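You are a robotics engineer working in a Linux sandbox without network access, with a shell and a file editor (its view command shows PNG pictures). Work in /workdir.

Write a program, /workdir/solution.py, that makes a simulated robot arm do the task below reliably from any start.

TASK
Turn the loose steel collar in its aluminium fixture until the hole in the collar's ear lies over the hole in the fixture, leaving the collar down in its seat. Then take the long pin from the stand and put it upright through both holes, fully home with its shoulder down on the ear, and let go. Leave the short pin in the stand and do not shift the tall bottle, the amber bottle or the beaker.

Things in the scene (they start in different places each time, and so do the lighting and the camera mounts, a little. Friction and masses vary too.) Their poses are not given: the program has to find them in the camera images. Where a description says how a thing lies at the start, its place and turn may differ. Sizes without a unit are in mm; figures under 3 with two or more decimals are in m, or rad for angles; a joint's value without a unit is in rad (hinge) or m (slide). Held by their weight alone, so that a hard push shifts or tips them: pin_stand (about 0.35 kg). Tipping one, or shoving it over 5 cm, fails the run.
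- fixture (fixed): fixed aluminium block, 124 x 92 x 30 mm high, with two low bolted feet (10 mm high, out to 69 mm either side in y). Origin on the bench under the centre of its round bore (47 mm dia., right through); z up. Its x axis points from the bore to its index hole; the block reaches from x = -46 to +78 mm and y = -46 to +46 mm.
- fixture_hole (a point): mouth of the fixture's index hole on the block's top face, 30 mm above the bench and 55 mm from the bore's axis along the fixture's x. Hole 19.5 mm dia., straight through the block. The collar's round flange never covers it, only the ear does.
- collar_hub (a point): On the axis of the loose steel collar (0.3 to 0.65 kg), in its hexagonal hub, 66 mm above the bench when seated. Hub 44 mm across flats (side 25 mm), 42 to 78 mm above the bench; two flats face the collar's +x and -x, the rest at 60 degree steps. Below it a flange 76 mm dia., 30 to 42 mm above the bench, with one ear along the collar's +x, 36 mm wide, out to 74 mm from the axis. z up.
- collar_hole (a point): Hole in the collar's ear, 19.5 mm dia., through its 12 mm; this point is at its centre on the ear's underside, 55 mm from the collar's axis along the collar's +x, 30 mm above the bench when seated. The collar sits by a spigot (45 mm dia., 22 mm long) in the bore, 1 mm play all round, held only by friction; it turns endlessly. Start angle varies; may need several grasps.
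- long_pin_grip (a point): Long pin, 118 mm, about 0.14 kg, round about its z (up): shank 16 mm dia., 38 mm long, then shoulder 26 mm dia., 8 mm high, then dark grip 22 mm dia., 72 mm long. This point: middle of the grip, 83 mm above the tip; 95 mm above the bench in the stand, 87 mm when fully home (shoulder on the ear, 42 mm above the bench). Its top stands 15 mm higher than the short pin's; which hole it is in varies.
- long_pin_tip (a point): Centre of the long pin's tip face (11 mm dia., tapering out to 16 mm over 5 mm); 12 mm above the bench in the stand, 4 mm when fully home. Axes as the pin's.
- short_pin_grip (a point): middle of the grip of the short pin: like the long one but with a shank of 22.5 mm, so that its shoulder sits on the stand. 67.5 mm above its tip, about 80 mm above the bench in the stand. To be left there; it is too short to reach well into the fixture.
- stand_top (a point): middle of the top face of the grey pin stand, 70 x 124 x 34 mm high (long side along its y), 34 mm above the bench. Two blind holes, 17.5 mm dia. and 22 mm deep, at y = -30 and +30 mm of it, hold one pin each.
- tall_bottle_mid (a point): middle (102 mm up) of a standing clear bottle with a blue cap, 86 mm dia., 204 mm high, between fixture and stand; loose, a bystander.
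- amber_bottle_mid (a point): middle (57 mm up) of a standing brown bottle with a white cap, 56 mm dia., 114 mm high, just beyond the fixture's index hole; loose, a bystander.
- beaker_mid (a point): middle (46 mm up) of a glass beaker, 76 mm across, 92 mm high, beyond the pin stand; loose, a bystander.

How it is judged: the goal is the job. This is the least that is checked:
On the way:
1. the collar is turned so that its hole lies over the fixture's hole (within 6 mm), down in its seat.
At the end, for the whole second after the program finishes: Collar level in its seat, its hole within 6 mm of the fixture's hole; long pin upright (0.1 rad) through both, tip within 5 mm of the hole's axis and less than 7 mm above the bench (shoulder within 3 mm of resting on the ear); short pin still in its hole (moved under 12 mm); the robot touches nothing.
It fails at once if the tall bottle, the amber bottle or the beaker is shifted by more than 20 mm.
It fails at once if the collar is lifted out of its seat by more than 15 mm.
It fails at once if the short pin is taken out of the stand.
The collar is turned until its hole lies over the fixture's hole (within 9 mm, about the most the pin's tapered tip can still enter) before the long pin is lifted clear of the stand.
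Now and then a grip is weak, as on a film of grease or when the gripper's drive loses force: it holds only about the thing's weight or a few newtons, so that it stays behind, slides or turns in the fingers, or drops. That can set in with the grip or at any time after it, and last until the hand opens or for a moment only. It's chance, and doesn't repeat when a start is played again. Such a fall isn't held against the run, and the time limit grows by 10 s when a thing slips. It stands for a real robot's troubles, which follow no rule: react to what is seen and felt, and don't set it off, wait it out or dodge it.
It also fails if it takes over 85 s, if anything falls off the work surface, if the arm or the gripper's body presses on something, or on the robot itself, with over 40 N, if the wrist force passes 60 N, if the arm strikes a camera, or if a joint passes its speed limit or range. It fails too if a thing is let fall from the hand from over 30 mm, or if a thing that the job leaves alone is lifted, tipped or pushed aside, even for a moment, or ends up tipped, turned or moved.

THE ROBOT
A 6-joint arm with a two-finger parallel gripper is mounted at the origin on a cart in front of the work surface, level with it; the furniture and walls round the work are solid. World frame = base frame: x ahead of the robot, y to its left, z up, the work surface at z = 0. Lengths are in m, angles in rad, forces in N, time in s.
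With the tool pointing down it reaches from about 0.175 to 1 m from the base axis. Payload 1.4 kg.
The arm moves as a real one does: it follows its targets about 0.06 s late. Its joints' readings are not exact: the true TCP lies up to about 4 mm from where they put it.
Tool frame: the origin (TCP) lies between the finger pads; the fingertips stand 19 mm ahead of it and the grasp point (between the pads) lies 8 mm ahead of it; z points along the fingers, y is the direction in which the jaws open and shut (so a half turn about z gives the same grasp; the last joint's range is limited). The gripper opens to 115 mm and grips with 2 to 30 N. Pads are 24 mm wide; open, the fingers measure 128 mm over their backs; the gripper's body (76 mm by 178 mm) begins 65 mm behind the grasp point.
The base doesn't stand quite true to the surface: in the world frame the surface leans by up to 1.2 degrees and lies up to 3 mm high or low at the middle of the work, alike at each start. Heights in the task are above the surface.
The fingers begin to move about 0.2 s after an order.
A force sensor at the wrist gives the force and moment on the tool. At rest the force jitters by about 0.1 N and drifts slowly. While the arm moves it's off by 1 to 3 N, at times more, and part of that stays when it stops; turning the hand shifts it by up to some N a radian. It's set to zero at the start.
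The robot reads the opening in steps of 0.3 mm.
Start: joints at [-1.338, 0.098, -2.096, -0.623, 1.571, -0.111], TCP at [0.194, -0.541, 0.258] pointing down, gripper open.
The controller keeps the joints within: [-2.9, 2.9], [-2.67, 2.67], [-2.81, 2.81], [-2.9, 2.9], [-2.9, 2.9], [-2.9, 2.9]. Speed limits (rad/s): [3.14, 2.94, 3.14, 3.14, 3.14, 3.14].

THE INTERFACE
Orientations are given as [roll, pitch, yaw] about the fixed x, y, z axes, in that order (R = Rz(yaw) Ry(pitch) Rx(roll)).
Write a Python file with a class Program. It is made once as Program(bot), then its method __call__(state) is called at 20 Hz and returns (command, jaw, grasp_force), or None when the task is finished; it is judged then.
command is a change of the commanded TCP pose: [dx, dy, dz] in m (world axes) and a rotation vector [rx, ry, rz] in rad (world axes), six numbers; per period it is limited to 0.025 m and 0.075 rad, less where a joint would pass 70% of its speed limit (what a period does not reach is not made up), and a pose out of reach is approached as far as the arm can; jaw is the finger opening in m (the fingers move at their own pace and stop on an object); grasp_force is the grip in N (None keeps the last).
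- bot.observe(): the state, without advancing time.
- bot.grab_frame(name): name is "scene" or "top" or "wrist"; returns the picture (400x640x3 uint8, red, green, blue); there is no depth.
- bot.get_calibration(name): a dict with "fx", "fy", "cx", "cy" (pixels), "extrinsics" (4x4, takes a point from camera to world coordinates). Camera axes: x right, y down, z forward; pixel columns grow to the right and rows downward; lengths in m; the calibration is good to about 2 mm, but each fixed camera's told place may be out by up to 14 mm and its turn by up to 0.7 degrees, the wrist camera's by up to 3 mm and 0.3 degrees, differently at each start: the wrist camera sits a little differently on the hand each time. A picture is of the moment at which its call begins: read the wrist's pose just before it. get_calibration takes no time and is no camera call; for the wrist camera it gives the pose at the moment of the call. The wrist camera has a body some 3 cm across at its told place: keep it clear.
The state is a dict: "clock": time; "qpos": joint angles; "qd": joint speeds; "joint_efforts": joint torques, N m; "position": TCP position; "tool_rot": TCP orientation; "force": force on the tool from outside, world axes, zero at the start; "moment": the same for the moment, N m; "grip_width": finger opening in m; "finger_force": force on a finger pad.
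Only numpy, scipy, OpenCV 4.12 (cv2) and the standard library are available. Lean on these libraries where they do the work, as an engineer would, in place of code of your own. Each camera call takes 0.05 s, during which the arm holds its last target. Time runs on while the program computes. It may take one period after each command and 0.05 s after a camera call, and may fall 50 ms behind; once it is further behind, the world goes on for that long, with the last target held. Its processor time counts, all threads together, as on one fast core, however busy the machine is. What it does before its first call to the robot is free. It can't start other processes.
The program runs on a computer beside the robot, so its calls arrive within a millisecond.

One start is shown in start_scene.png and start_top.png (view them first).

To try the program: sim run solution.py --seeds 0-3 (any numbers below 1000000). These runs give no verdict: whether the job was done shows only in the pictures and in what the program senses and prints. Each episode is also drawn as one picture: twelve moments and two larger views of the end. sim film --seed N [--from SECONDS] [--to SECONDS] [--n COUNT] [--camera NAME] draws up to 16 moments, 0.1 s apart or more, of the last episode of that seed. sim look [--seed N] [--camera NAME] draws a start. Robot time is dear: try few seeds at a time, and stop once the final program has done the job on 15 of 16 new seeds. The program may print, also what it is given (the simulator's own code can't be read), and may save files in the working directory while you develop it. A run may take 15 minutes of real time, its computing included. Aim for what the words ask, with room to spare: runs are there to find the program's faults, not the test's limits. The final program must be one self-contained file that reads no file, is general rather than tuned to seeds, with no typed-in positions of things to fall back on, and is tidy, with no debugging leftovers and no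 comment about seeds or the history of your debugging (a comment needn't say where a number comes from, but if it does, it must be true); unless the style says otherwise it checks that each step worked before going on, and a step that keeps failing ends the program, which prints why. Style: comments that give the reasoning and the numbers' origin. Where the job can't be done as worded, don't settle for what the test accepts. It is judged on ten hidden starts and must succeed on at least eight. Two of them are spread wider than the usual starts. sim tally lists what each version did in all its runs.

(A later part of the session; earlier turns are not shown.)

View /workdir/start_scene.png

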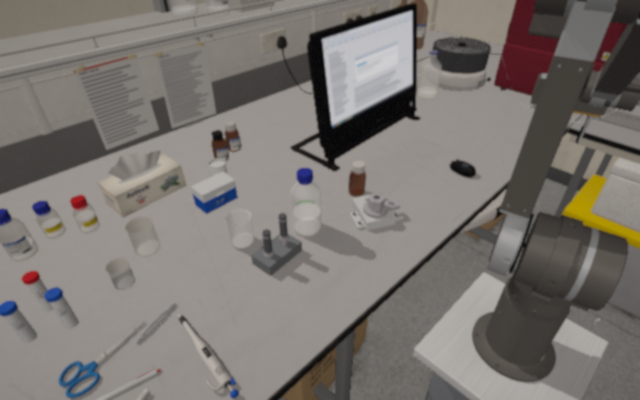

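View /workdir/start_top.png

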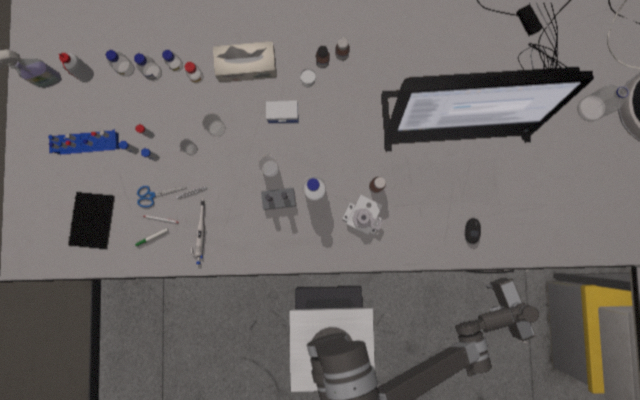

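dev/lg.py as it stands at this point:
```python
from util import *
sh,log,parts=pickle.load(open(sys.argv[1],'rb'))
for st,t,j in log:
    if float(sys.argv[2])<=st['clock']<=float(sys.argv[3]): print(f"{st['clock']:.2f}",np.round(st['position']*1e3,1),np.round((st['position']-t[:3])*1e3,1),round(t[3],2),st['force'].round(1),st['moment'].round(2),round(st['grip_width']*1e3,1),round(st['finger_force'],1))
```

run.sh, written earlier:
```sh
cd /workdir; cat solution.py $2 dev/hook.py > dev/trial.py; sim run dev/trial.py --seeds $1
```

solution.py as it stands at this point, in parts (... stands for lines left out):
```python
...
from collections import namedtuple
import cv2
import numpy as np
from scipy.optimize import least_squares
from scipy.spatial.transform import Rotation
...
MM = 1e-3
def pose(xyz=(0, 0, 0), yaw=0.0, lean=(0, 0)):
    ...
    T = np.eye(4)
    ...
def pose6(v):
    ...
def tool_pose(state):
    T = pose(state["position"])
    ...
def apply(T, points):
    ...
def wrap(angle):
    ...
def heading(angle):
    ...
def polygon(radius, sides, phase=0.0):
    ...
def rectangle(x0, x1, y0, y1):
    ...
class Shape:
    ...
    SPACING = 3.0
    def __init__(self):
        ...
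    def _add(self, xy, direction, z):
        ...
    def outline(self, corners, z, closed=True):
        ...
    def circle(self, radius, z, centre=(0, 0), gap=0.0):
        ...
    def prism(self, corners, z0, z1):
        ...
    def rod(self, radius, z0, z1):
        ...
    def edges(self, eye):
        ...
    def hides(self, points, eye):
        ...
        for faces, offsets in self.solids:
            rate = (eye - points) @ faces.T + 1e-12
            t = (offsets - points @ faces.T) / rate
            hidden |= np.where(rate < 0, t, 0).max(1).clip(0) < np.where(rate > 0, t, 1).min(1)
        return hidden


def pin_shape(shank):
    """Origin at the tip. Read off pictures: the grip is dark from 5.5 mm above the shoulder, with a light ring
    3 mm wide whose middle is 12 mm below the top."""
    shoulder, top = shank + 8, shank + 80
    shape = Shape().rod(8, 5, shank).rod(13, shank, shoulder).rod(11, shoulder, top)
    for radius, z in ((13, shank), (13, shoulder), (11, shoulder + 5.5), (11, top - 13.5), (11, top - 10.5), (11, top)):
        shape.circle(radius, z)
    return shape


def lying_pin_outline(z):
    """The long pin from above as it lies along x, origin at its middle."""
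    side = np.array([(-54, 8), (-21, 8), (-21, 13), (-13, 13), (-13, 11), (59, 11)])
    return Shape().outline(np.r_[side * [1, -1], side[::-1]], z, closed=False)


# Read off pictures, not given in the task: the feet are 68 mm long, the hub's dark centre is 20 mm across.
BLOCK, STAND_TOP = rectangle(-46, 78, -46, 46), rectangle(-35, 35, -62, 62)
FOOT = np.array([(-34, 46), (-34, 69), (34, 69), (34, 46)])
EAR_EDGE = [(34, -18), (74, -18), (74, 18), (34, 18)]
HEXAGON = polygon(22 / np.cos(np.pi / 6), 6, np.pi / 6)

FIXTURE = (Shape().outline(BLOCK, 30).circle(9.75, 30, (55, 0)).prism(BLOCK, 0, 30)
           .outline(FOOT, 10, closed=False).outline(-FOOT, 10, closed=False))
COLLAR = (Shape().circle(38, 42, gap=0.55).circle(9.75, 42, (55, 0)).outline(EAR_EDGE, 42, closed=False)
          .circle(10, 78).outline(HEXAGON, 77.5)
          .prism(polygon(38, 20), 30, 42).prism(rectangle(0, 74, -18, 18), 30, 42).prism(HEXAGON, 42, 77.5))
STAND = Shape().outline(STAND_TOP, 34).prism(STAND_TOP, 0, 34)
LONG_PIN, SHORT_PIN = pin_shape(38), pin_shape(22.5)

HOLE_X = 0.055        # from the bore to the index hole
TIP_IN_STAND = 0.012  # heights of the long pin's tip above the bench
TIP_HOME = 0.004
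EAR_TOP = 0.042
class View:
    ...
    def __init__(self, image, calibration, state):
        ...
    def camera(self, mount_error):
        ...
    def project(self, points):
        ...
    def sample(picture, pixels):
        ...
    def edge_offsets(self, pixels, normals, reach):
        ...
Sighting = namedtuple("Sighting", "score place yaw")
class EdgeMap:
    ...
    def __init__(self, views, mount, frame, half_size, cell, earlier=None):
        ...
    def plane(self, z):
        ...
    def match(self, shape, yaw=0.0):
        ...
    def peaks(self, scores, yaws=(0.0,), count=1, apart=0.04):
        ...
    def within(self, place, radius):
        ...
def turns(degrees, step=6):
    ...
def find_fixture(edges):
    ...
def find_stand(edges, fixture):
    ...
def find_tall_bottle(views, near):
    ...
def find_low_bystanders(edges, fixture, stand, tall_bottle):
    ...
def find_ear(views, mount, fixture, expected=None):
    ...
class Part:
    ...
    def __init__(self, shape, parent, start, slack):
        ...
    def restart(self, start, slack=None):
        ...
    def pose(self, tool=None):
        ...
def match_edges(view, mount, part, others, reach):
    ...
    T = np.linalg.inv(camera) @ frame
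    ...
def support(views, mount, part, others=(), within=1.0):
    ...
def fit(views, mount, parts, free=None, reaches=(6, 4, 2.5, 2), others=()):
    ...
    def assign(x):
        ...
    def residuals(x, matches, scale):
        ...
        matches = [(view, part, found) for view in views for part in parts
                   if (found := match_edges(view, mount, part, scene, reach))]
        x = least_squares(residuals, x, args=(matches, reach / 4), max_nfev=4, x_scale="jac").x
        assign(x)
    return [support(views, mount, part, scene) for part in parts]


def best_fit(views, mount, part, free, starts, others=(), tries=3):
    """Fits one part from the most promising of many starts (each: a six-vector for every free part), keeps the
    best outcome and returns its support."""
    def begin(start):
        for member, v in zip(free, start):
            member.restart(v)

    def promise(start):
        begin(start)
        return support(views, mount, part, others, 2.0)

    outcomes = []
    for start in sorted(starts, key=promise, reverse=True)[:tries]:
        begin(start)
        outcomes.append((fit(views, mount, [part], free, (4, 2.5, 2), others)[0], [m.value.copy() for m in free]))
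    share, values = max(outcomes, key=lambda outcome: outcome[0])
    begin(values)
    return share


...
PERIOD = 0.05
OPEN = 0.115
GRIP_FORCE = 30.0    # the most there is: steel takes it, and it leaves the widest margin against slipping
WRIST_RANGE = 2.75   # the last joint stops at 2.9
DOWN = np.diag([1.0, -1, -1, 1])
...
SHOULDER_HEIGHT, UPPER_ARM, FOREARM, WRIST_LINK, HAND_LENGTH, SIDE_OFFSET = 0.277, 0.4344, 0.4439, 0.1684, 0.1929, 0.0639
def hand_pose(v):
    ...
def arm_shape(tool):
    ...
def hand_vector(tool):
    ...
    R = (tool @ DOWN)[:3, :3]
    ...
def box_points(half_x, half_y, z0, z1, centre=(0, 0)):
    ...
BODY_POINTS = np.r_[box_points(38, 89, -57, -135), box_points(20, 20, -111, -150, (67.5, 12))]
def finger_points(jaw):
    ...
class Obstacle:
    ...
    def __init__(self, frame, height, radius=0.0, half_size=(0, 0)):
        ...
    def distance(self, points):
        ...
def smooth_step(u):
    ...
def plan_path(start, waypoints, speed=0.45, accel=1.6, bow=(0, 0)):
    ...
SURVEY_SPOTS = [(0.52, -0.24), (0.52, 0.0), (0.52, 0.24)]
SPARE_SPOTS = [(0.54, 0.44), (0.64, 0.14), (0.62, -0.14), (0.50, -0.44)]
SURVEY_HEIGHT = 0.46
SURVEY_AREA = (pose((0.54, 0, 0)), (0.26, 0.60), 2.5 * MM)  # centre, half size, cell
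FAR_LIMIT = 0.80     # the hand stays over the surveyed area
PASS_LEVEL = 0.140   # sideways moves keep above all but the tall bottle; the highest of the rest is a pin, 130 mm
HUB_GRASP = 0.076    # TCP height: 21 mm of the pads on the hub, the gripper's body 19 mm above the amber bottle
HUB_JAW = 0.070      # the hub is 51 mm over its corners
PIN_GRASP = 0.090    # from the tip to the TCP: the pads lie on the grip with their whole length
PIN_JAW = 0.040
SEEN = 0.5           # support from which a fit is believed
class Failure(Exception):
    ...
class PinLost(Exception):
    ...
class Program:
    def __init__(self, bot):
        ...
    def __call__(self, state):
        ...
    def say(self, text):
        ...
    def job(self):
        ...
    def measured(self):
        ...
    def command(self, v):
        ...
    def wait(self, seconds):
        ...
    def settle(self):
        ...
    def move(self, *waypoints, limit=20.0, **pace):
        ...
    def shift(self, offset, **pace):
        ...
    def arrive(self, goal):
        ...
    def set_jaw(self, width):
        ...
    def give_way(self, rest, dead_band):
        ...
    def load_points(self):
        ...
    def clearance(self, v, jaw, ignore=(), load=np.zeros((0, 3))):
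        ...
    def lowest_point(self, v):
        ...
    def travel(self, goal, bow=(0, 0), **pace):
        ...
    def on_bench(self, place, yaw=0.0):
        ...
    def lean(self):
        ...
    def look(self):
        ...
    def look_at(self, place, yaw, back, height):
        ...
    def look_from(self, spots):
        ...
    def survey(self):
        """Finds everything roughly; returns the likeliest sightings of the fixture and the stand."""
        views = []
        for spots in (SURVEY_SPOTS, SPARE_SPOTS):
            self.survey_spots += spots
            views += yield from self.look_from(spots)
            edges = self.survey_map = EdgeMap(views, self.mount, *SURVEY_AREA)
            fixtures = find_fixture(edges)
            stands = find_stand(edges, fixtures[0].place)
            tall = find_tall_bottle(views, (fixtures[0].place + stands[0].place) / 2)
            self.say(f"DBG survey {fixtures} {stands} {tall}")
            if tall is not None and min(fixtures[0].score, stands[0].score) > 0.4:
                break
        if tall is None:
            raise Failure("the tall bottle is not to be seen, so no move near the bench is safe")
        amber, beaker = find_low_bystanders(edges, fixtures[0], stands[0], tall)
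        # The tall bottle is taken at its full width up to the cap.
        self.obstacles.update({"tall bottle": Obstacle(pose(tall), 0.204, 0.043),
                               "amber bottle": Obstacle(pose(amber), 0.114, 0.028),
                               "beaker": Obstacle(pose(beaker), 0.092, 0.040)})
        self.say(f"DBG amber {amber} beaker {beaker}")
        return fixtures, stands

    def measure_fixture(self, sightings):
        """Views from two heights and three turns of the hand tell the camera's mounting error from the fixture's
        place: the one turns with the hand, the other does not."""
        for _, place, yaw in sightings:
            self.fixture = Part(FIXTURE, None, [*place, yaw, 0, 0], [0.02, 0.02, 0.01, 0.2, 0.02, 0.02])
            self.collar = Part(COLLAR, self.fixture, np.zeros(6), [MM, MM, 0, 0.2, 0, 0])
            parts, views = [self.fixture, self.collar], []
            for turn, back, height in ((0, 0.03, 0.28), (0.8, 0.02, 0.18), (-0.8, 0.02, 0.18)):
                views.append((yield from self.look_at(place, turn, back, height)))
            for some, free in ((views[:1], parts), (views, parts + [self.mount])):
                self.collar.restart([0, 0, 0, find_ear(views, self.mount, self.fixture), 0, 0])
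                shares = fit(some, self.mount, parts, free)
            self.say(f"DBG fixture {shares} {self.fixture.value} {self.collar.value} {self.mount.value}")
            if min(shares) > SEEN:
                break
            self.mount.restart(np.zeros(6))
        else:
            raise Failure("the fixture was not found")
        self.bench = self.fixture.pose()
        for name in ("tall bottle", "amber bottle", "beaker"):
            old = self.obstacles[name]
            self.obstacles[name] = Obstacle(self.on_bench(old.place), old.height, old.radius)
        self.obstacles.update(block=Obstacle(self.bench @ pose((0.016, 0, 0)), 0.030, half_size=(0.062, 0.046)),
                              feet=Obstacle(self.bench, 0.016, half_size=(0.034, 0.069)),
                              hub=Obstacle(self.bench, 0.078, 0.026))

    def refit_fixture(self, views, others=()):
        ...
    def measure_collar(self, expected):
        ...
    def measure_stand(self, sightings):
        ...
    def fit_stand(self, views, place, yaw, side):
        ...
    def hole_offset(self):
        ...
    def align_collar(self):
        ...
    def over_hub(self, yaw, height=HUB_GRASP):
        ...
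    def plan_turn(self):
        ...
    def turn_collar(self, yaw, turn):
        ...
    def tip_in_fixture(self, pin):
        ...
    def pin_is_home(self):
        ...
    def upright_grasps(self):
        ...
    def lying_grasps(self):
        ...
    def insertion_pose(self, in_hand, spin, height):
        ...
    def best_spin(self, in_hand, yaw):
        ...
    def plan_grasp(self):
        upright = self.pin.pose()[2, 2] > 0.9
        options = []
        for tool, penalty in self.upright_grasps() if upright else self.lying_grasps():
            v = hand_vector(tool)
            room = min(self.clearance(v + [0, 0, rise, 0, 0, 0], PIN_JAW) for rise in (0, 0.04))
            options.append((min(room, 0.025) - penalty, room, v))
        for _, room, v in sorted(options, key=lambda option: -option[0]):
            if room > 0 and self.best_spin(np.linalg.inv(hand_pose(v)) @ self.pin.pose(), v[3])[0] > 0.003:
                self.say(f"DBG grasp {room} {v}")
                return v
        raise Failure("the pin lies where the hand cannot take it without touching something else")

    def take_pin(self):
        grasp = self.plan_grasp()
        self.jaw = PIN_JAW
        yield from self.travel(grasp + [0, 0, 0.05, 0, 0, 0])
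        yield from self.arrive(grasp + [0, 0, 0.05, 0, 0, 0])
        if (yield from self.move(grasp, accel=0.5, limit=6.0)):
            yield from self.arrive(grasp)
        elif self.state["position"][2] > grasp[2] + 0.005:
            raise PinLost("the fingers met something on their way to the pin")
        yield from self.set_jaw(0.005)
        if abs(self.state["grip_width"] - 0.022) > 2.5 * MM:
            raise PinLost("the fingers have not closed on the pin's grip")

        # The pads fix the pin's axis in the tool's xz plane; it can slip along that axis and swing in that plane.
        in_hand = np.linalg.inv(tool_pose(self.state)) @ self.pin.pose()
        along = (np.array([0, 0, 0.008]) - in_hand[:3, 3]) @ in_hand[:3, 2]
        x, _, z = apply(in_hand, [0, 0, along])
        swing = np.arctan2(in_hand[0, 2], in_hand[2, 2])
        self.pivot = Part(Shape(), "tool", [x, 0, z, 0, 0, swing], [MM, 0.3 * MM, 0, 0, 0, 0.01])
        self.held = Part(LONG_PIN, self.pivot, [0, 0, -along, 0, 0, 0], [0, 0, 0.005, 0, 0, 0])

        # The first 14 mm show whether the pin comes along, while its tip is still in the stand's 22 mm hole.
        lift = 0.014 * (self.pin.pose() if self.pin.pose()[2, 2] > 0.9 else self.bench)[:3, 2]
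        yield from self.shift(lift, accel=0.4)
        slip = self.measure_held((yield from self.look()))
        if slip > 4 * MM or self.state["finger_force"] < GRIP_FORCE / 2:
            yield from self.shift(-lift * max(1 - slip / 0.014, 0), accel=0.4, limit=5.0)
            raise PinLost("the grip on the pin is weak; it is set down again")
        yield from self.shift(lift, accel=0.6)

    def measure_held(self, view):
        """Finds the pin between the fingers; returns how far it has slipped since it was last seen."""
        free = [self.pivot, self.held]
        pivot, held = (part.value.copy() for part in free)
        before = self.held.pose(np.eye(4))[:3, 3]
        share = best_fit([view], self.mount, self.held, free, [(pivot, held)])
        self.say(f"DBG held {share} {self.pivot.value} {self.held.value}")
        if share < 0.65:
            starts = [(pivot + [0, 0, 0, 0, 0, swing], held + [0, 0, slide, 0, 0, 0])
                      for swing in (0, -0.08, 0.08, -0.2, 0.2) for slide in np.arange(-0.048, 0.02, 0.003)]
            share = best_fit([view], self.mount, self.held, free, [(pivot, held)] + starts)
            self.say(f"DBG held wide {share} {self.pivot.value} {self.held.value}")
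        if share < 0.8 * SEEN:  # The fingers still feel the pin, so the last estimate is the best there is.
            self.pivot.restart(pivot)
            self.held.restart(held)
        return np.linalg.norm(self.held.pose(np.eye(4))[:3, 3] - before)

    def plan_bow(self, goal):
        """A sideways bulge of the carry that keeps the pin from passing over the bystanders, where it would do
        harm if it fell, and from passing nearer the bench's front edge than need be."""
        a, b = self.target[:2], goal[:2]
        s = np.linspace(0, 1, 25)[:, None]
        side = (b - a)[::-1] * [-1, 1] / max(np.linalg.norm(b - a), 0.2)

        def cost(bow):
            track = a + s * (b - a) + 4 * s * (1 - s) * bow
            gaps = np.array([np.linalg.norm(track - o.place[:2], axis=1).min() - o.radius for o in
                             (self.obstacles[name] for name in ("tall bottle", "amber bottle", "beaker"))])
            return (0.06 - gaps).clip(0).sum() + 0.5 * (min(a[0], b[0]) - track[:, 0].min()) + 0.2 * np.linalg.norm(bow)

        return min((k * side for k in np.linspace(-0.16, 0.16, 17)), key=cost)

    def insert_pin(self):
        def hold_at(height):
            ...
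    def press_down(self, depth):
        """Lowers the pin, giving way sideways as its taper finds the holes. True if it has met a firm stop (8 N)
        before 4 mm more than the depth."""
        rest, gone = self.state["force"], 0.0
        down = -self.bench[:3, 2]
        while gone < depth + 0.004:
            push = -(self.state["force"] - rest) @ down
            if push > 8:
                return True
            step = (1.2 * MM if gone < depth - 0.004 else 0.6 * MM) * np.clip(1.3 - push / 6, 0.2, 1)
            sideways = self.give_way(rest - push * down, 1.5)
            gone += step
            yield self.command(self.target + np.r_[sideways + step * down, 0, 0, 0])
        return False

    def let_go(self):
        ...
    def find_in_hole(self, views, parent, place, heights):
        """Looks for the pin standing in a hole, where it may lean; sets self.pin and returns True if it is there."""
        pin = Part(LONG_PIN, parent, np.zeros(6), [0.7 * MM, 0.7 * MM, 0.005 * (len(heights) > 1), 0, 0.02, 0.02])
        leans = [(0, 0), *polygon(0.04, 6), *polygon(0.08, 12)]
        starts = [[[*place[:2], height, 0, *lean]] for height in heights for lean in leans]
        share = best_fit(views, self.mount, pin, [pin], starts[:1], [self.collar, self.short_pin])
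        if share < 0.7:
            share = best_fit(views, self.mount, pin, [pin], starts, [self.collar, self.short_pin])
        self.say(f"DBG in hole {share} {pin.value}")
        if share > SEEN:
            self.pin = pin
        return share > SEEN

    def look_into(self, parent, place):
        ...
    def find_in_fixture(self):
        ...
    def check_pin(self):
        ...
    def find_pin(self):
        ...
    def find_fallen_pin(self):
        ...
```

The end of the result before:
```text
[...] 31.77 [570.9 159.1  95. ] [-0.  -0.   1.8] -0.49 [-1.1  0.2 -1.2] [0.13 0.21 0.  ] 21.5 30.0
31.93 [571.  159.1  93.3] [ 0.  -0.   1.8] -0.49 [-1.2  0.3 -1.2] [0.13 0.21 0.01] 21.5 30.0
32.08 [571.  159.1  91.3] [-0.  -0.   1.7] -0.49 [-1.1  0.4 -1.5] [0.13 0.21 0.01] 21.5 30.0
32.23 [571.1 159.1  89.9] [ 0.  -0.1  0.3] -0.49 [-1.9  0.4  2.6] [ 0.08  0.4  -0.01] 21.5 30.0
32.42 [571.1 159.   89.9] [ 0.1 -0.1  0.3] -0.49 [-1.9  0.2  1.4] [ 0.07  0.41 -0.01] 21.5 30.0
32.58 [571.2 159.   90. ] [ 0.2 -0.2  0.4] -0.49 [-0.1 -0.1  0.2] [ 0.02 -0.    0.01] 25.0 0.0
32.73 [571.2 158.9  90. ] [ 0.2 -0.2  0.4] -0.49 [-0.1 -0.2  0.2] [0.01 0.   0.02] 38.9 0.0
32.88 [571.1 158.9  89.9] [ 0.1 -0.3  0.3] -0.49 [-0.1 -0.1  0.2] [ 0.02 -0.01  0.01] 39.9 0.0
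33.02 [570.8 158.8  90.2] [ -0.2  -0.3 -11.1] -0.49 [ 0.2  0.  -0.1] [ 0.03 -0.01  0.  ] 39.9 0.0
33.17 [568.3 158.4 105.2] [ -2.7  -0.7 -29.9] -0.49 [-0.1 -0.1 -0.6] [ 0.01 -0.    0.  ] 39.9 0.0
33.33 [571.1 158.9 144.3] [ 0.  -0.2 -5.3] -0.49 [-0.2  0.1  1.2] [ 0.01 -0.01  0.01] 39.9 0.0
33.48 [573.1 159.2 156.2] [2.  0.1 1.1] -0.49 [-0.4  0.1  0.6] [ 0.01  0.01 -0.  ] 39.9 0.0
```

```bash
cd /workdir; python3 dev/lg.py data/r_8583* 27 29.4 | awk 'NR%2==0'; cat >> dev/t7.py <<'E'
print('bolts')
F1=Shape().outline(BLOCK, 30).circle(9.75, 30, (55, 0)).prism(BLOCK, 0, 30)
for c in rectangle(-22,22,-58.5,58.5): F1.circle(4.7,16,c)
C1=solids(Shape().circle(38, 42, gap=0.55).circle(9.75, 42, (55, 0)).outline(EAR_EDGE, 42, closed=False).circle(10, 78.4).outline(HEXAGON,77.5))
run(F1,C1)
E
python3 dev/t7.py | tail -4
```

```text
27.05 [570.8 161.3 152.6] [0.9 0.5 2.4] 0.49 [-0.5 -0.9 -0.1] [ 0.02  0.   -0.02] 39.9 0.0
27.15 [570.6 161.2 152.4] [1.1 0.9 3.8] 0.49 [-0.3 -0.9  0. ] [ 0.02 -0.   -0.02] 39.9 0.0
27.25 [569.9 161.  150.4] [0.4 0.7 1.8] 0.49 [-0.5 -1.1 -0.2] [ 0.02  0.   -0.01] 39.9 0.0
27.35 [569.5 160.9 149.4] [-0.1  0.6  1.7] 0.49 [-0.5 -0.9 -0. ] [ 0.01 -0.01 -0.01] 39.9 0.0
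27.45 [569.5 160.7 148.8] [-0.1  0.4  6.1] 0.49 [-0.7 -0.8  0.2] [ 0.02  0.01 -0.02] 39.9 0.0
27.55 [570.3 160.7 145.4] [ 0.6  0.3 12.3] 0.49 [-0.8 -0.6  0.6] [ 0.01 -0.01 -0.01] 39.9 0.0
27.65 [570.4 160.5 135.8] [ 0.5  0.1 14.6] 0.49 [-1.  -0.7  0.1] [ 0.01  0.   -0.01] 39.9 0.0
27.75 [569.7 160.3 121.9] [-0.4 -0.2 11.8] 0.49 [-0.7 -1.2 -0.2] [ 0.01  0.   -0.02] 39.9 0.0
27.85 [569.  160.1 108.8] [-1.1 -0.4  6.1] 0.49 [-0.3 -0.5 -0.7] [ 0.02 -0.   -0.01] 39.9 0.0
27.95 [568.9 160.1 100.3] [-1.3 -0.4  0.3] 0.49 [-0.6 -0.9 -0.7] [ 0.01 -0.01 -0.02] 39.9 0.0
28.05 [569.3 160.2  98.1] [-0.9 -0.4 -1.8] 0.49 [-0.4 -0.8 -0.3] [ 0.01  0.01 -0.01] 39.9 0.0
28.15 [569.8 160.3  99.2] [-0.4 -0.2 -0.7] 0.49 [-0.2 -1.1  0.3] [ 0.01  0.   -0.01] 39.9 0.0
28.25 [570.1 160.3 100.5] [-0.  -0.2  0.6] 0.49 [-0.1 -0.9 -0.1] [ 0.02 -0.   -0.  ] 39.9 0.0
28.35 [570.2 160.4 100.8] [ 0.  -0.2  0.9] 0.49 [-0.2 -1.   0. ] [ 0.02  0.   -0.01] 39.9 0.0
28.45 [570.2 160.4 100.8] [ 0.  -0.1  0.9] 0.49 [-0.3 -0.7  0. ] [ 0.02  0.   -0.01] 39.9 0.0
28.55 [570.2 160.4 100.8] [ 0.  -0.1  0.9] 0.49 [-0.4 -0.8  0. ] [ 0.02  0.01 -0.  ] 30.2 0.0
28.65 [570.2 160.4 100.8] [ 0.  -0.1  0.9] 0.49 [-0.2 -0.8 -0.1] [ 0.01 -0.01 -0.01] 21.5 30.0
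28.75 [570.2 160.4 100.8] [ 0.  -0.1  0.8] 0.49 [-0.2 -0.9  0. ] [ 0.01 -0.01 -0.  ] 21.5 30.0
28.85 [570.2 160.4 100.9] [ 0.1 -0.2 -2. ] 0.49 [-0.3 -0.8 -1.4] [ 0.01 -0.01 -0.01] 21.5 30.0
28.95 [569.7 160.3 102.2] [-0.4 -0.3 -6.2] 0.49 [-0.6 -0.5 -1.7] [ 0.02 -0.04 -0.  ] 21.5 30.0
29.05 [569.7 160.3 107.6] [-0.4 -0.4 -5.2] 0.49 [-0.6 -0.7 -1.5] [ 0.03 -0.   -0.01] 21.5 30.0
29.15 [570.7 160.5 114.5] [ 0.6 -0.2  0.6] 0.49 [-0.7 -0.5 -0.9] [ 0.03  0.01 -0.01] 21.5 30.0
29.25 [571.  160.5 116.8] [ 0.9 -0.2  2.7] 0.49 [-1.1 -0.9 -1.1] [ 0.07  0.15 -0.03] 21.5 30.0
29.40 [570.5 160.5 115.6] [ 0.5 -0.3 -2.9] 0.49 [-0.5 -0.8 -1.6] [ 0.01  0.   -0.02] 21.5 30.0
[0.7936 0.9011] [ 0.5224  0.185  -0.0016  5.7959 -0.0184 -0.0129] [ 0.0004  0.0001  0.     -0.6388] [ 0.0002 -0.0013 -0.      0.0005  0.0016 -0.005 ]
[0.7873 0.8341] [ 0.5627 -0.1173  0.0041  0.0324 -0.0167 -0.0127] [0.0005 0.0001 0.     2.1383] [ 0.0007 -0.0009  0.      0.0002  0.0003 -0.0016]
[0.8106 0.807 ] [ 0.4756  0.2326 -0.0033  5.7968 -0.0187 -0.0089] [0.0002 0.0002 0.     2.7984] [ 0.0032 -0.0013  0.      0.0006  0.0019 -0.004 ]
[0.8053 0.8469] [ 0.4994 -0.2003  0.0041  0.191  -0.0213 -0.0085] [ 0.0004 -0.0001  0.      3.0254] [ 0.0023 -0.0006  0.0001  0.0001  0.0033 -0.006 ]
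```

```bash
cd /workdir; cat > dev/ed.py <<'E'
def edit(pairs,path='/workdir/solution.py'):
    s=open(path).read()
    for a,b in pairs:
        assert s.count(a)==1,(s.count(a),a)
        s=s.replace(a,b)
    open(path,'w').write(s)
E
cd dev; python3 - <<'E'
from ed import edit
s=open('/workdir/solution.py').read()
def between(a,b): return s[s.index(a):s.index(b,s.index(a))]
edit([
(between('def pin_shape','def lying_pin'),'''def pin_shape(shank):
    """Origin at the tip. Read off pictures: the twelve-sided grip looks 21.4 mm thick and is dark from 5.5 mm
    above the shoulder, with a light ring 3 mm wide whose middle is 12 mm below the top."""
    shoulder, top = shank + 8, shank + 80
    shape = Shape().rod(8, 5, shank).rod(13, shank, shoulder).rod(10.7, shoulder, top)
    for z in (shoulder + 5.5, top - 13.5, top - 10.5, top):
        shape.circle(10.7, z)
    return shape.circle(13, shank).circle(13, shoulder)


def fixture_shape():
    """The feet's outlines are left out: their thin shadows pull a fit aside. The bolt heads on them are sharp;
    their size and places are read off pictures."""
    shape = Shape().outline(BLOCK, 30).circle(9.75, 30, (55, 0)).prism(BLOCK, 0, 30)
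    for centre in rectangle(-22, 22, -58.5, 58.5):
        shape.circle(4.7, 16, centre)
    return shape


'''),
("# Read off pictures, not given in the task: the feet are 68 mm long, the hub's dark centre is 20 mm across.\n",""),
("FOOT = np.array([(-34, 46), (-34, 69), (34, 69), (34, 46)])\n",""),
(between('FIXTURE = (Shape','COLLAR = '),"FIXTURE = fixture_shape()\n# Read off pictures: the hub has a dark centre, 20 mm across and slightly raised, and a chamfered rim.\n"),
(".circle(10, 78).outline(HEXAGON, 77.5)",".circle(10, 78.4).outline(HEXAGON, 77.5)"),
(between('def best_fit','# ------'),'''def best_fit(views, mount, part, free, starts, others=(), tries=3, expected=None):
    """Fits one part from the most promising of many starts (each a six-vector for every free part), keeps the
    best outcome and returns its support. An expected start is always tried, and wins unless clearly beaten."""
    def begin(start):
        for member, v in zip(free, start):
            member.restart(v)

    def promise(start):
        begin(start)
        return support(views, mount, part, others, 2.0)

    trials = [(start, 0.0) for start in sorted(starts, key=promise, reverse=True)[:tries]]
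    outcomes = []
    for start, bonus in trials + [(expected, 0.08)] * (expected is not None):
        begin(start)
        share, = fit(views, mount, [part], free, (4, 2.5, 2), others)
        outcomes.append((share + bonus, share, start, [member.value for member in free]))
    _, share, start, values = max(outcomes, key=lambda outcome: outcome[0])
    begin(start)
    for member, v in zip(free, values):
        member.value = v
    return share


'''),
('''[MM, 0.3 * MM, 0, 0, 0, 0.01])
''','''doubt * np.array([0.3 * MM, 0.1 * MM, 0, 0, 0, 0.005]))
'''),
('''        self.pivot = Part(Shape(), "tool"''','''        upright = self.pin.pose()[2, 2] > 0.9
        doubt = 1 if upright else 4
        self.pivot = Part(Shape(), "tool"'''),
('''[0, 0, 0.005, 0, 0, 0])

''','''[0, 0, 0.003, 0, 0, 0])
        self.measure_held((yield from self.look()))

'''),
("(self.pin.pose() if self.pin.pose()[2, 2] > 0.9 else self.bench)","(self.pin.pose() if upright else self.bench)"),
(between('        free = [self.pivot, self.held]','    def plan_bow'),'''        free = [self.pivot, self.held]
        pivot, held = self.pivot.start, self.held.value.copy()
        before = self.held.pose(np.eye(4))[:3, 3]
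        for swings in ([0], [-0.06, 0.06, -0.13, 0.13, -0.2, 0.2, -0.3, 0.3]):
            starts = [(pivot + [0, 0, 0, 0, 0, swing], held + [0, 0, slide, 0, 0, 0])
                      for swing in swings for slide in np.arange(-0.042, 0.02, 0.003)]
            share = best_fit([view], self.mount, self.held, free, starts, tries=2, expected=(pivot, held))
            self.say(f"DBG held {share:.2f} {self.pivot.value[[0,1,5]]} {self.held.value[2]:.4f}")
            if share > SEEN:
                return np.linalg.norm(self.held.pose(np.eye(4))[:3, 3] - before)
        # The fingers still feel the pin, so the last estimate is the best there is.
        self.pivot.restart(pivot)
        self.held.restart(held)
        return 0.0

'''),
("before 4 mm more than the depth.","within 8 mm beyond the depth (the arm lags 3 mm, and sight is good to 3 mm)."),
("while gone < depth + 0.004:","while gone < depth + 0.008:"),
("(1.2 * MM if gone < depth - 0.004 else 0.6 * MM)","(1.4 * MM if gone < depth - 0.002 else 0.7 * MM)"),
(between('        share = best_fit(views, self.mount, pin, [pin], starts[:1]','        self.say(f"DBG in hole'),
'''        share = best_fit(views, self.mount, pin, [pin], starts, [self.collar, self.short_pin], 2, starts[0])
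'''),
('self.say(f"DBG survey {fixtures} {stands} {tall}")','self.say(f"DBG survey {[round(f.score,2) for f in fixtures+stands]} {fixtures[0].place} {stands[0].place} {tall}")'),
("[0.02, 0.02, 0.01, 0.2, 0.02, 0.02])","[0.02, 0.02, 0.01, 0.2, 0.015, 0.015])"),
])
E
cd ..; bash dev/run.sh 10-17 > dev/out.txt; grep -v -E "DBG (stand|amber|plan)|drawn" dev/out.txt | cut -c1-210
```

```text
seed 10: ran (47.32 s, 2.87 s of it while the program computed)
  peaks (forces smoothed over 0.04 s; joint_speed as a share of its limit): {'wrist_N': 12.88, 'joint_speed': 0.46}
  printed:
      5.3 s  DBG survey [0.62, 0.31, 0.63, 0.29, 0.29] [0.4825 0.135  0.    ] [ 0.5   -0.155  0.   ] None
     11.9 s  DBG survey [0.61, 0.27, 0.66, 0.29, 0.27] [0.485 0.135 0.   ] [ 0.5   -0.155  0.   ] [ 0.7197 -0.0299  0.    ]
     19.4 s  DBG fixture [0.7870036101083032, 0.7942583732057417] [ 0.4838  0.1329 -0.0029  5.8683 -0.0212 -0.0073] [ 0.0002 -0.0001  0.     -2.7632  0.      0.    ] [ 0.0029  0.0002 -0.0001  0.0009 -0.0032 -0.
     26.5 s  DBG turned 0.043722 29.98468369245529 [-1.8052  0.3863  0.9843] [0. 0. 0. 0. 0. 0.]
     28.2 s  DBG refit [0.708502024291498, 0.861244019138756] [-0.0001 -0.0001 -0.0004 -0.0012  0.      0.    ] [0.0009 0.0001 0.     0.0135 0.     0.    ] [0.0009 0.0009 0.    ]
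     28.2 s  the holes are 1.2 mm apart after 1 grasp(s)
     31.7 s  DBG grasp 0.02632173373500228 [ 0.4801 -0.1325  0.103  -0.3136 -0.0254 -0.0034]
     36.1 s  DBG held 0.75 [-0.0001 -0.     -3.1418] -0.0818
     36.6 s  DBG held 0.73 [-0.0002 -0.     -3.1438] -0.0820
     38.9 s  DBG held 0.77 [-0.0001 -0.     -3.142 ] -0.0819
     39.9 s  DBG held 0.78 [-0.0001 -0.     -3.1416] -0.0818
     39.9 s  DBG refit [0.7153284671532847, 0.84] [ 0.0001 -0.0003  0.0002  0.0018  0.      0.    ] [0.0008 0.0003 0.     0.0047 0.     0.    ] [0.0008 0.0005 0.    ]
     42.2 s  DBG held 0.77 [-0.0003 -0.     -3.1485] -0.0822
     42.2 s  DBG pressed True [0.0012 0.0008 0.0017] 0.0008458126740564294
     45.5 s  DBG refit [0.7338709677419355, 0.8355263157894737] [ 0.0003 -0.0003 -0.     -0.0004  0.      0.    ] [0.0006 0.0004 0.     0.0073 0.     0.    ] [0.0006 0.0008 0.    ]
     45.5 s  DBG in hole 0.8082191780821918 [ 0.0552  0.0008  0.0025  0.     -0.0017  0.0096]
     45.5 s  done: the pin is home and the hand is clear
    data/r_1564_1799214216.pk
seed 11: ran (40.96 s, 1.86 s of it while the program computed)
  peaks (forces smoothed over 0.04 s; joint_speed as a share of its limit): {'wrist_N': 12.62, 'joint_speed': 0.46}
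  printed:
      5.3 s  DBG survey [0.55, 0.28, 0.64, 0.26, 0.26] [0.4    0.2825 0.    ] [ 0.59   -0.1575  0.    ] [0.5364 0.0431 0.    ]
     11.2 s  DBG fixture [0.840937114673243, 0.8258785942492013] [ 0.3999  0.2886 -0.0047  5.7215 -0.0225 -0.0055] [ 0.0002  0.0003  0.     -2.3151  0.      0.    ] [ 0.0029 -0.0024 -0.0003  0.0012  0.001  -0.0
     18.0 s  DBG turned 0.043722 29.991328418254852 [-0.2643 -0.2697 -3.1762] [-0.0006 -0.0005  0.0003  0.      0.      0.    ]
     19.9 s  DBG refit [0.7692307692307693, 0.8373205741626795] [-0.     -0.0001 -0.0003 -0.0013  0.      0.    ] [0.0002 0.0009 0.     0.0083 0.     0.    ] [0.0002 0.0014 0.    ]
     19.9 s  the holes are 1.4 mm apart after 1 grasp(s)
     24.5 s  DBG grasp 0.026165380298092893 [ 0.6138 -0.1315  0.1028  0.1616 -0.0226 -0.0019]
     28.4 s  DBG held 0.73 [-0.0001 -0.0001  3.1377] -0.0817
     29.0 s  DBG held 0.62 [-0.0001 -0.      3.138 ] -0.0818
     32.6 s  DBG held 0.60 [-0.0001 -0.      3.1369] -0.0813
     33.6 s  DBG held 0.65 [-0.0001 -0.0001  3.1367] -0.0818
     33.6 s  DBG refit [0.7671232876712328, 0.8653846153846154] [ 0.0003 -0.0004  0.0001  0.0029  0.      0.    ] [ 0.0004  0.0009  0.     -0.0033  0.      0.    ] [0.0004 0.0007 0.    ]
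     35.8 s  DBG held 0.64 [-0.0003 -0.      3.1323] -0.0821
     35.8 s  DBG pressed True [0.0007 0.0014 0.0024] 0.0006214165054974083
     39.2 s  DBG refit [0.7439516129032258, 0.801948051948052] [ 0.     -0.0001 -0.0003 -0.0016  0.      0.    ] [-0.0001  0.0009  0.     -0.0057  0.      0.    ] [-0.0001  0.0006  0.    ]
     39.2 s  DBG in hole 0.8225255972696246 [ 0.0548  0.001   0.0027  0.     -0.0026  0.0076]
     39.2 s  done: the pin is home and the hand is clear
    data/r_4809_1799214216.pk
seed 12: ran (42.17 s, 2.27 s of it while the program computed)
  peaks (forces smoothed over 0.04 s; joint_speed as a share of its limit): {'wrist_N': 10.68, 'joint_speed': 0.46}
  printed:
      5.3 s  DBG survey [0.61, 0.32, 0.59, 0.31, 0.29] [ 0.575 -0.285  0.   ] [0.4125 0.3075 0.    ] [0.4993 0.0319 0.    ]
     12.6 s  DBG fixture [0.8197831978319783, 0.8514376996805112] [ 0.5711 -0.2846  0.0079  5.9018 -0.0263 -0.0141] [ 0.0006 -0.      0.      1.1503  0.      0.    ] [-0.0001 -0.0006  0.0003  0.0003 -0.     -0.
     18.2 s  DBG turned 0.043722 30.00076174736023 [ 0.2216 -0.3731 -1.0837] [0. 0. 0. 0. 0. 0.]
     20.1 s  DBG refit [0.7346153846153847, 0.8181818181818182] [-0.0001  0.0002  0.0001  0.0006  0.      0.    ] [0.0004 0.     0.     0.0012 0.     0.    ] [0.0004 0.0001 0.    ]
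     20.1 s  the holes are 0.4 mm apart after 1 grasp(s)
     25.6 s  DBG grasp 0.02544363005342007 [ 0.3972  0.283   0.0984  0.6261 -0.0261 -0.022 ]
     29.3 s  DBG held 0.61 [-0.     0.    -3.149] -0.0788
     29.8 s  DBG held 0.55 [ 0.      0.     -3.1483] -0.0789
     34.2 s  DBG held 0.55 [ 0.0002  0.     -3.1416] -0.0761
     35.2 s  DBG held 0.56 [ 0.0003  0.     -3.1417] -0.0758
     35.2 s  DBG refit [0.7368421052631579, 0.7884615384615384] [ 0.0005 -0.0004 -0.0004  0.0011  0.      0.    ] [ 0.      0.0002  0.     -0.0021  0.      0.    ] [0.     0.0001 0.    ]
     37.1 s  DBG held 0.65 [ 0.0002  0.     -3.1443] -0.0757
     37.1 s  DBG pressed True [ 0.0025 -0.0006  0.0079] 0.0003188543018133732
     40.4 s  DBG refit [0.6923076923076923, 0.9039735099337748] [ 0.0001  0.0001  0.     -0.0012  0.      0.    ] [-0.0002  0.0002  0.     -0.0025  0.      0.    ] [-0.0002  0.      0.    ]
     40.4 s  DBG in hole 0.78839590443686 [ 0.0551 -0.0002  0.0033  0.      0.0029  0.0138]
     40.4 s  done: the pin is home and the hand is clear
    data/r_8715_1799214216.pk
seed 13: ran (39.86 s, 1.76 s of it while the program computed)
  peaks (forces smoothed over 0.04 s; joint_speed as a share of its limit): {'wrist_N': 12.01, 'joint_speed': 0.46}
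  printed:
      5.3 s  DBG survey [0.66, 0.32, 0.63, 0.31, 0.31] [ 0.54 -0.15  0.  ] [0.62   0.2825 0.    ] [0.5585 0.0686 0.    ]
     12.0 s  DBG fixture [0.8353741496598639, 0.8115015974440895] [ 0.5379 -0.1478  0.0051  6.0006 -0.0268 -0.0112] [ 0.0005 -0.0001  0.      1.0224  0.      0.    ] [ 0.0014 -0.0017  0.0002  0.0008  0.0043 -0.
     17.2 s  DBG turned 0.043722 29.970772862434387 [-0.2802 -1.4142  5.0187] [ 0.     -0.0001  0.0002  0.      0.      0.    ]
     19.0 s  DBG refit [0.7615384615384615, 0.7990430622009569] [-0.0001  0.0003 -0.0001  0.      0.      0.    ] [ 0.0004 -0.0007  0.      0.0042  0.      0.    ] [ 0.0004 -0.0005  0.    ]
     19.0 s  the holes are 0.6 mm apart after 1 grasp(s)
     22.3 s  DBG grasp 0.025915572223557462 [ 0.5946  0.2715  0.0979 -1.9795 -0.0168 -0.0072]
     26.8 s  DBG held 0.74 [ 0.0003  0.     -3.1389] -0.0830
     27.3 s  DBG held 0.69 [ 0.0003  0.     -3.1402] -0.0829
     31.4 s  DBG held 0.74 [ 0.0003  0.     -3.1416] -0.0829
     32.4 s  DBG held 0.77 [ 0.0003  0.     -3.1415] -0.0830
     32.4 s  DBG refit [0.7032258064516129, 0.8421052631578947] [ 0.0002 -0.0004 -0.0002  0.0015  0.      0.    ] [ 0.0004 -0.0008  0.      0.0036  0.      0.    ] [ 0.0004 -0.0006  0.    ]
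     34.9 s  DBG held 0.82 [ 0.0001  0.     -3.1501] -0.0835
     34.9 s  DBG pressed True [ 0.0011 -0.0005  0.0004] 0.0010329823693440991
     38.1 s  DBG refit [0.7105263157894737, 0.858085808580858] [ 0.0003 -0.      0.0001 -0.0004  0.      0.    ] [-0.     -0.0003  0.     -0.0043  0.      0.    ] [-0.     -0.0005  0.    ]
     38.1 s  DBG in hole 0.8103448275862069 [ 0.0556 -0.0003  0.0026  0.      0.0061  0.0125]
     38.1 s  done: the pin is home and the hand is clear
    data/r_1931_1799214216.pk
seed 14: ran (42.19 s, 1.79 s of it while the program computed)
  peaks (forces smoothed over 0.04 s; joint_speed as a share of its limit): {'wrist_N': 11.77, 'joint_speed': 0.51}
  printed:
      5.3 s  DBG survey [0.63, 0.31, 0.6, 0.31, 0.28] [ 0.5    -0.0775  0.    ] [0.6325 0.3    0.    ] [0.5912 0.0999 0.    ]
     11.8 s  DBG fixture [0.796092796092796, 0.8644338118022329] [ 0.4994 -0.0792  0.0032  0.4355 -0.0249 -0.0093] [ 0.0002 -0.0004  0.     -2.4019  0.      0.    ] [ 0.0024 -0.0013  0.0001  0.0005  0.0006 -0.0
     18.5 s  DBG turned 0.043722 29.956905841827393 [0.4825 0.9493 0.2557] [0. 0. 0. 0. 0. 0.]
     20.5 s  DBG refit [0.7846153846153846, 0.6985645933014354] [-0.     -0.     -0.0004  0.0009  0.      0.    ] [ 0.0005 -0.0001  0.      0.0112  0.      0.    ] [0.0005 0.0005 0.    ]
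     20.5 s  the holes are 0.7 mm apart after 1 grasp(s)
     25.2 s  DBG grasp 0.025722549482170613 [ 0.635   0.2748  0.0979 -0.9964 -0.0171 -0.0028]
     29.6 s  DBG held 0.69 [-0.0002  0.0001 -3.1425] -0.0832
     30.1 s  DBG held 0.71 [-0.0001  0.0001 -3.1405] -0.0859
     33.9 s  DBG held 0.62 [-0.0001  0.     -3.1389] -0.0858
     34.9 s  DBG held 0.71 [-0.0001  0.     -3.139 ] -0.0857
     34.9 s  DBG refit [0.7364864864864865, 0.7115384615384616] [ 0.0004  0.0001 -0.0002  0.0015  0.      0.    ] [ 0.0003 -0.0002  0.      0.0052  0.      0.    ] [0.0003 0.0001 0.    ]
     37.2 s  DBG held 0.81 [-0.0002  0.     -3.1466] -0.0860
     37.2 s  DBG pressed True [ 0.0007 -0.0011  0.002 ] 0.000850037155835097
     40.5 s  DBG refit [0.7554112554112554, 0.8338762214983714] [ 0.0001 -0.      0.0003  0.0008  0.      0.    ] [ 0.0002 -0.0004  0.      0.0068  0.      0.    ] [0.0002 0.     0.    ]
     40.5 s  DBG in hole 0.7157534246575342 [ 0.056  -0.0006  0.0039  0.      0.0084  0.0052]
     40.5 s  done: the pin is home and the hand is clear
    data/r_6828_1799214269.pk
seed 15: ran (39.68 s, 1.77 s of it while the program computed)
  peaks (forces smoothed over 0.04 s; joint_speed as a share of its limit): {'wrist_N': 10.85, 'joint_speed': 0.46}
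  printed:
      5.3 s  DBG survey [0.64, 0.32, 0.63, 0.29, 0.28] [0.4825 0.205  0.    ] [ 0.4925 -0.175   0.    ] [0.642  0.0226 0.    ]
     11.2 s  DBG fixture [0.8038507821901324, 0.8405103668261563] [ 0.4837  0.2037 -0.0007  5.7414 -0.0192 -0.0113] [ 0.0005  0.      0.     -2.8665  0.      0.    ] [-0.0002  0.0012 -0.      0.     -0.0021  0.
     17.9 s  DBG turned 0.043722 29.987480342388153 [ 0.7416  0.0421 -2.4566] [0.     0.0002 0.0009 0.     0.     0.    ]
     19.6 s  DBG refit [0.7538461538461538, 0.784688995215311] [ 0.0001 -0.0002 -0.0005  0.0006  0.      0.    ] [-0.0006 -0.0004  0.      0.0014  0.      0.    ] [-0.0006 -0.0003  0.    ]
     19.6 s  the holes are 0.7 mm apart after 1 grasp(s)
     24.3 s  DBG grasp 0.0262830083881362 [ 0.5004 -0.1475  0.106  -1.3265 -0.0215 -0.0055]
     27.9 s  DBG held 0.73 [-0.0002 -0.     -3.1436] -0.0825
     28.5 s  DBG held 0.64 [-0.0003 -0.     -3.1435] -0.0822
     31.2 s  DBG held 0.69 [-0.0002 -0.     -3.1426] -0.0820
     32.2 s  DBG held 0.69 [-0.0002 -0.     -3.1425] -0.0821
     32.2 s  DBG refit [0.7905405405405406, 0.75] [ 0.0002 -0.0003  0.0001 -0.0001  0.      0.    ] [-0.0006 -0.0005  0.      0.0056  0.      0.    ] [-0.0006 -0.0002  0.    ]
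     34.6 s  DBG held 0.72 [-0.0004 -0.     -3.1485] -0.0820
     34.6 s  DBG pressed True [0.0005 0.001  0.0015] 0.0006729700962379739
     37.9 s  DBG refit [0.7469635627530364, 0.8376623376623377] [ 0.     -0.0001 -0.     -0.0011  0.      0.    ] [-0.0006 -0.      0.      0.0061  0.      0.    ] [-0.0006  0.0003  0.    ]
     37.9 s  DBG in hole 0.839041095890411 [ 0.0552  0.0008  0.0024  0.     -0.0039  0.01  ]
     37.9 s  done: the pin is home and the hand is clear
    data/r_6158_1799214269.pk
seed 16: ran (42.77 s, 1.92 s of it while the program computed)
  peaks (forces smoothed over 0.04 s; joint_speed as a share of its limit): {'wrist_N': 7.04, 'joint_speed': 0.46}
  printed:
      5.3 s  DBG survey [0.68, 0.33, 0.71, 0.32, 0.32] [ 0.6475 -0.1     0.    ] [0.6375 0.275  0.    ] [0.4918 0.0736 0.    ]
     11.9 s  DBG fixture [0.8261455525606469, 0.8437001594896332] [ 0.6488 -0.099   0.0041  6.1043 -0.0231 -0.0099] [ 0.0003 -0.0001  0.      1.3949  0.      0.    ] [ 0.0025 -0.0002  0.0002  0.0003  0.0024 -0.
     17.2 s  DBG turned 0.043722 29.9773907661438 [-0.3848 -0.5858 -3.7096] [ 0. -0. -0.  0.  0.  0.]
     18.9 s  DBG refit [0.7769230769230769, 0.8516746411483254] [ 0.0001  0.0002 -0.0004 -0.0013  0.      0.    ] [ 0.0002  0.      0.     -0.0005  0.      0.    ] [0.0002 0.     0.    ]
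     18.9 s  the holes are 0.2 mm apart after 1 grasp(s)
     23.2 s  DBG grasp 0.026058088523919602 [ 0.6468  0.2487  0.099   1.3487 -0.0183  0.0011]
     27.2 s  DBG held 0.73 [-0.0001  0.      3.1396] -0.0835
     27.8 s  DBG held 0.65 [-0.0001 -0.      3.1385] -0.0835
     32.8 s  DBG held 0.77 [-0.0002 -0.      3.1366] -0.0837
     33.8 s  DBG held 0.62 [-0.0002  0.      3.1372] -0.0837
     33.8 s  DBG refit [0.7676056338028169, 0.8405797101449275] [ 0.0001 -0.0004 -0.0001  0.0019  0.      0.    ] [ 0.      0.0006  0.     -0.0178  0.      0.    ] [ 0.     -0.0004  0.    ]
     36.2 s  DBG held 0.72 [-0.0004  0.      3.1305] -0.0837
     36.2 s  DBG pressed True [ 0.0008 -0.0003  0.0022] 0.0007422628907739722
     41.0 s  DBG refit [0.7807692307692308, 0.7353846153846154] [ 0.0004  0.      0.0003 -0.0003  0.      0.    ] [-0.0003  0.0004  0.     -0.0178  0.      0.    ] [-0.0003 -0.0006  0.    ]
     41.0 s  DBG in hole 0.7874564459930313 [ 0.055  -0.0002  0.0018  0.      0.0023  0.0184]
     41.0 s  done: the pin is home and the hand is clear
    data/r_9936_1799214272.pk
seed 17: ran (37.69 s, 1.89 s of it while the program computed)
  peaks (forces smoothed over 0.04 s; joint_speed as a share of its limit): {'wrist_N': 6.37, 'joint_speed': 0.47}
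  printed:
      5.3 s  DBG survey [0.66, 0.31, 0.69, 0.32, 0.29] [0.5975 0.2175 0.    ] [ 0.5275 -0.1675  0.    ] [0.523  0.0203 0.    ]
     11.2 s  DBG fixture [0.8489795918367347, 0.8692185007974481] [ 0.5951  0.2198 -0.0011  6.1272 -0.0245 -0.0153] [ 0.0006 -0.0002  0.      1.0259  0.      0.    ] [-0.0008 -0.0007 -0.0001  0.0005  0.0012 -0.
     16.9 s  DBG turned 0.043722 29.998539090156555 [ 0.3563 -0.016  -0.2804] [0. 0. 0. 0. 0. 0.]
     18.7 s  DBG refit [0.7846153846153846, 0.8325358851674641] [-0.0001  0.0003 -0.0004 -0.0008  0.      0.    ] [-0.0001  0.0002  0.      0.0021  0.      0.    ] [-0.0001  0.0003  0.    ]
     18.7 s  the holes are 0.3 mm apart after 1 grasp(s)
     22.3 s  DBG grasp 0.02618350177719038 [ 0.5331 -0.1935  0.1084 -0.7826 -0.0256 -0.0041]
     25.7 s  DBG held 0.76 [-0.0004 -0.      3.1353] -0.0841
     26.2 s  DBG held 0.72 [-0.0004 -0.      3.1345] -0.0842
     29.3 s  DBG held 0.65 [-0.0004 -0.      3.1368] -0.0836
     30.3 s  DBG held 0.73 [-0.0003 -0.      3.138 ] -0.0830
     30.3 s  DBG refit [0.7577639751552795, 0.78] [ 0.0006 -0.0004  0.0001  0.0017  0.      0.    ] [-0.0006  0.0006  0.     -0.0036  0.      0.    ] [-0.0006  0.0004  0.    ]
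     32.6 s  DBG held 0.79 [-0.0005 -0.      3.13  ] -0.0833
     32.6 s  DBG pressed True [0.0002 0.0005 0.0026] 0.0009170845088623377
     35.9 s  DBG refit [0.7373737373737373, 0.8506493506493507] [ 0.0001 -0.     -0.0001 -0.0004  0.      0.    ] [-0.0008  0.0006  0.     -0.0041  0.      0.    ] [-0.0008  0.0004  0.    ]
     35.9 s  DBG in hole 0.8664383561643836 [0.0546 0.0007 0.0025 0.     0.0012 0.0153]
     35.9 s  done: the pin is home and the hand is clear
    data/r_4308_1799214276.pk
8 run
```

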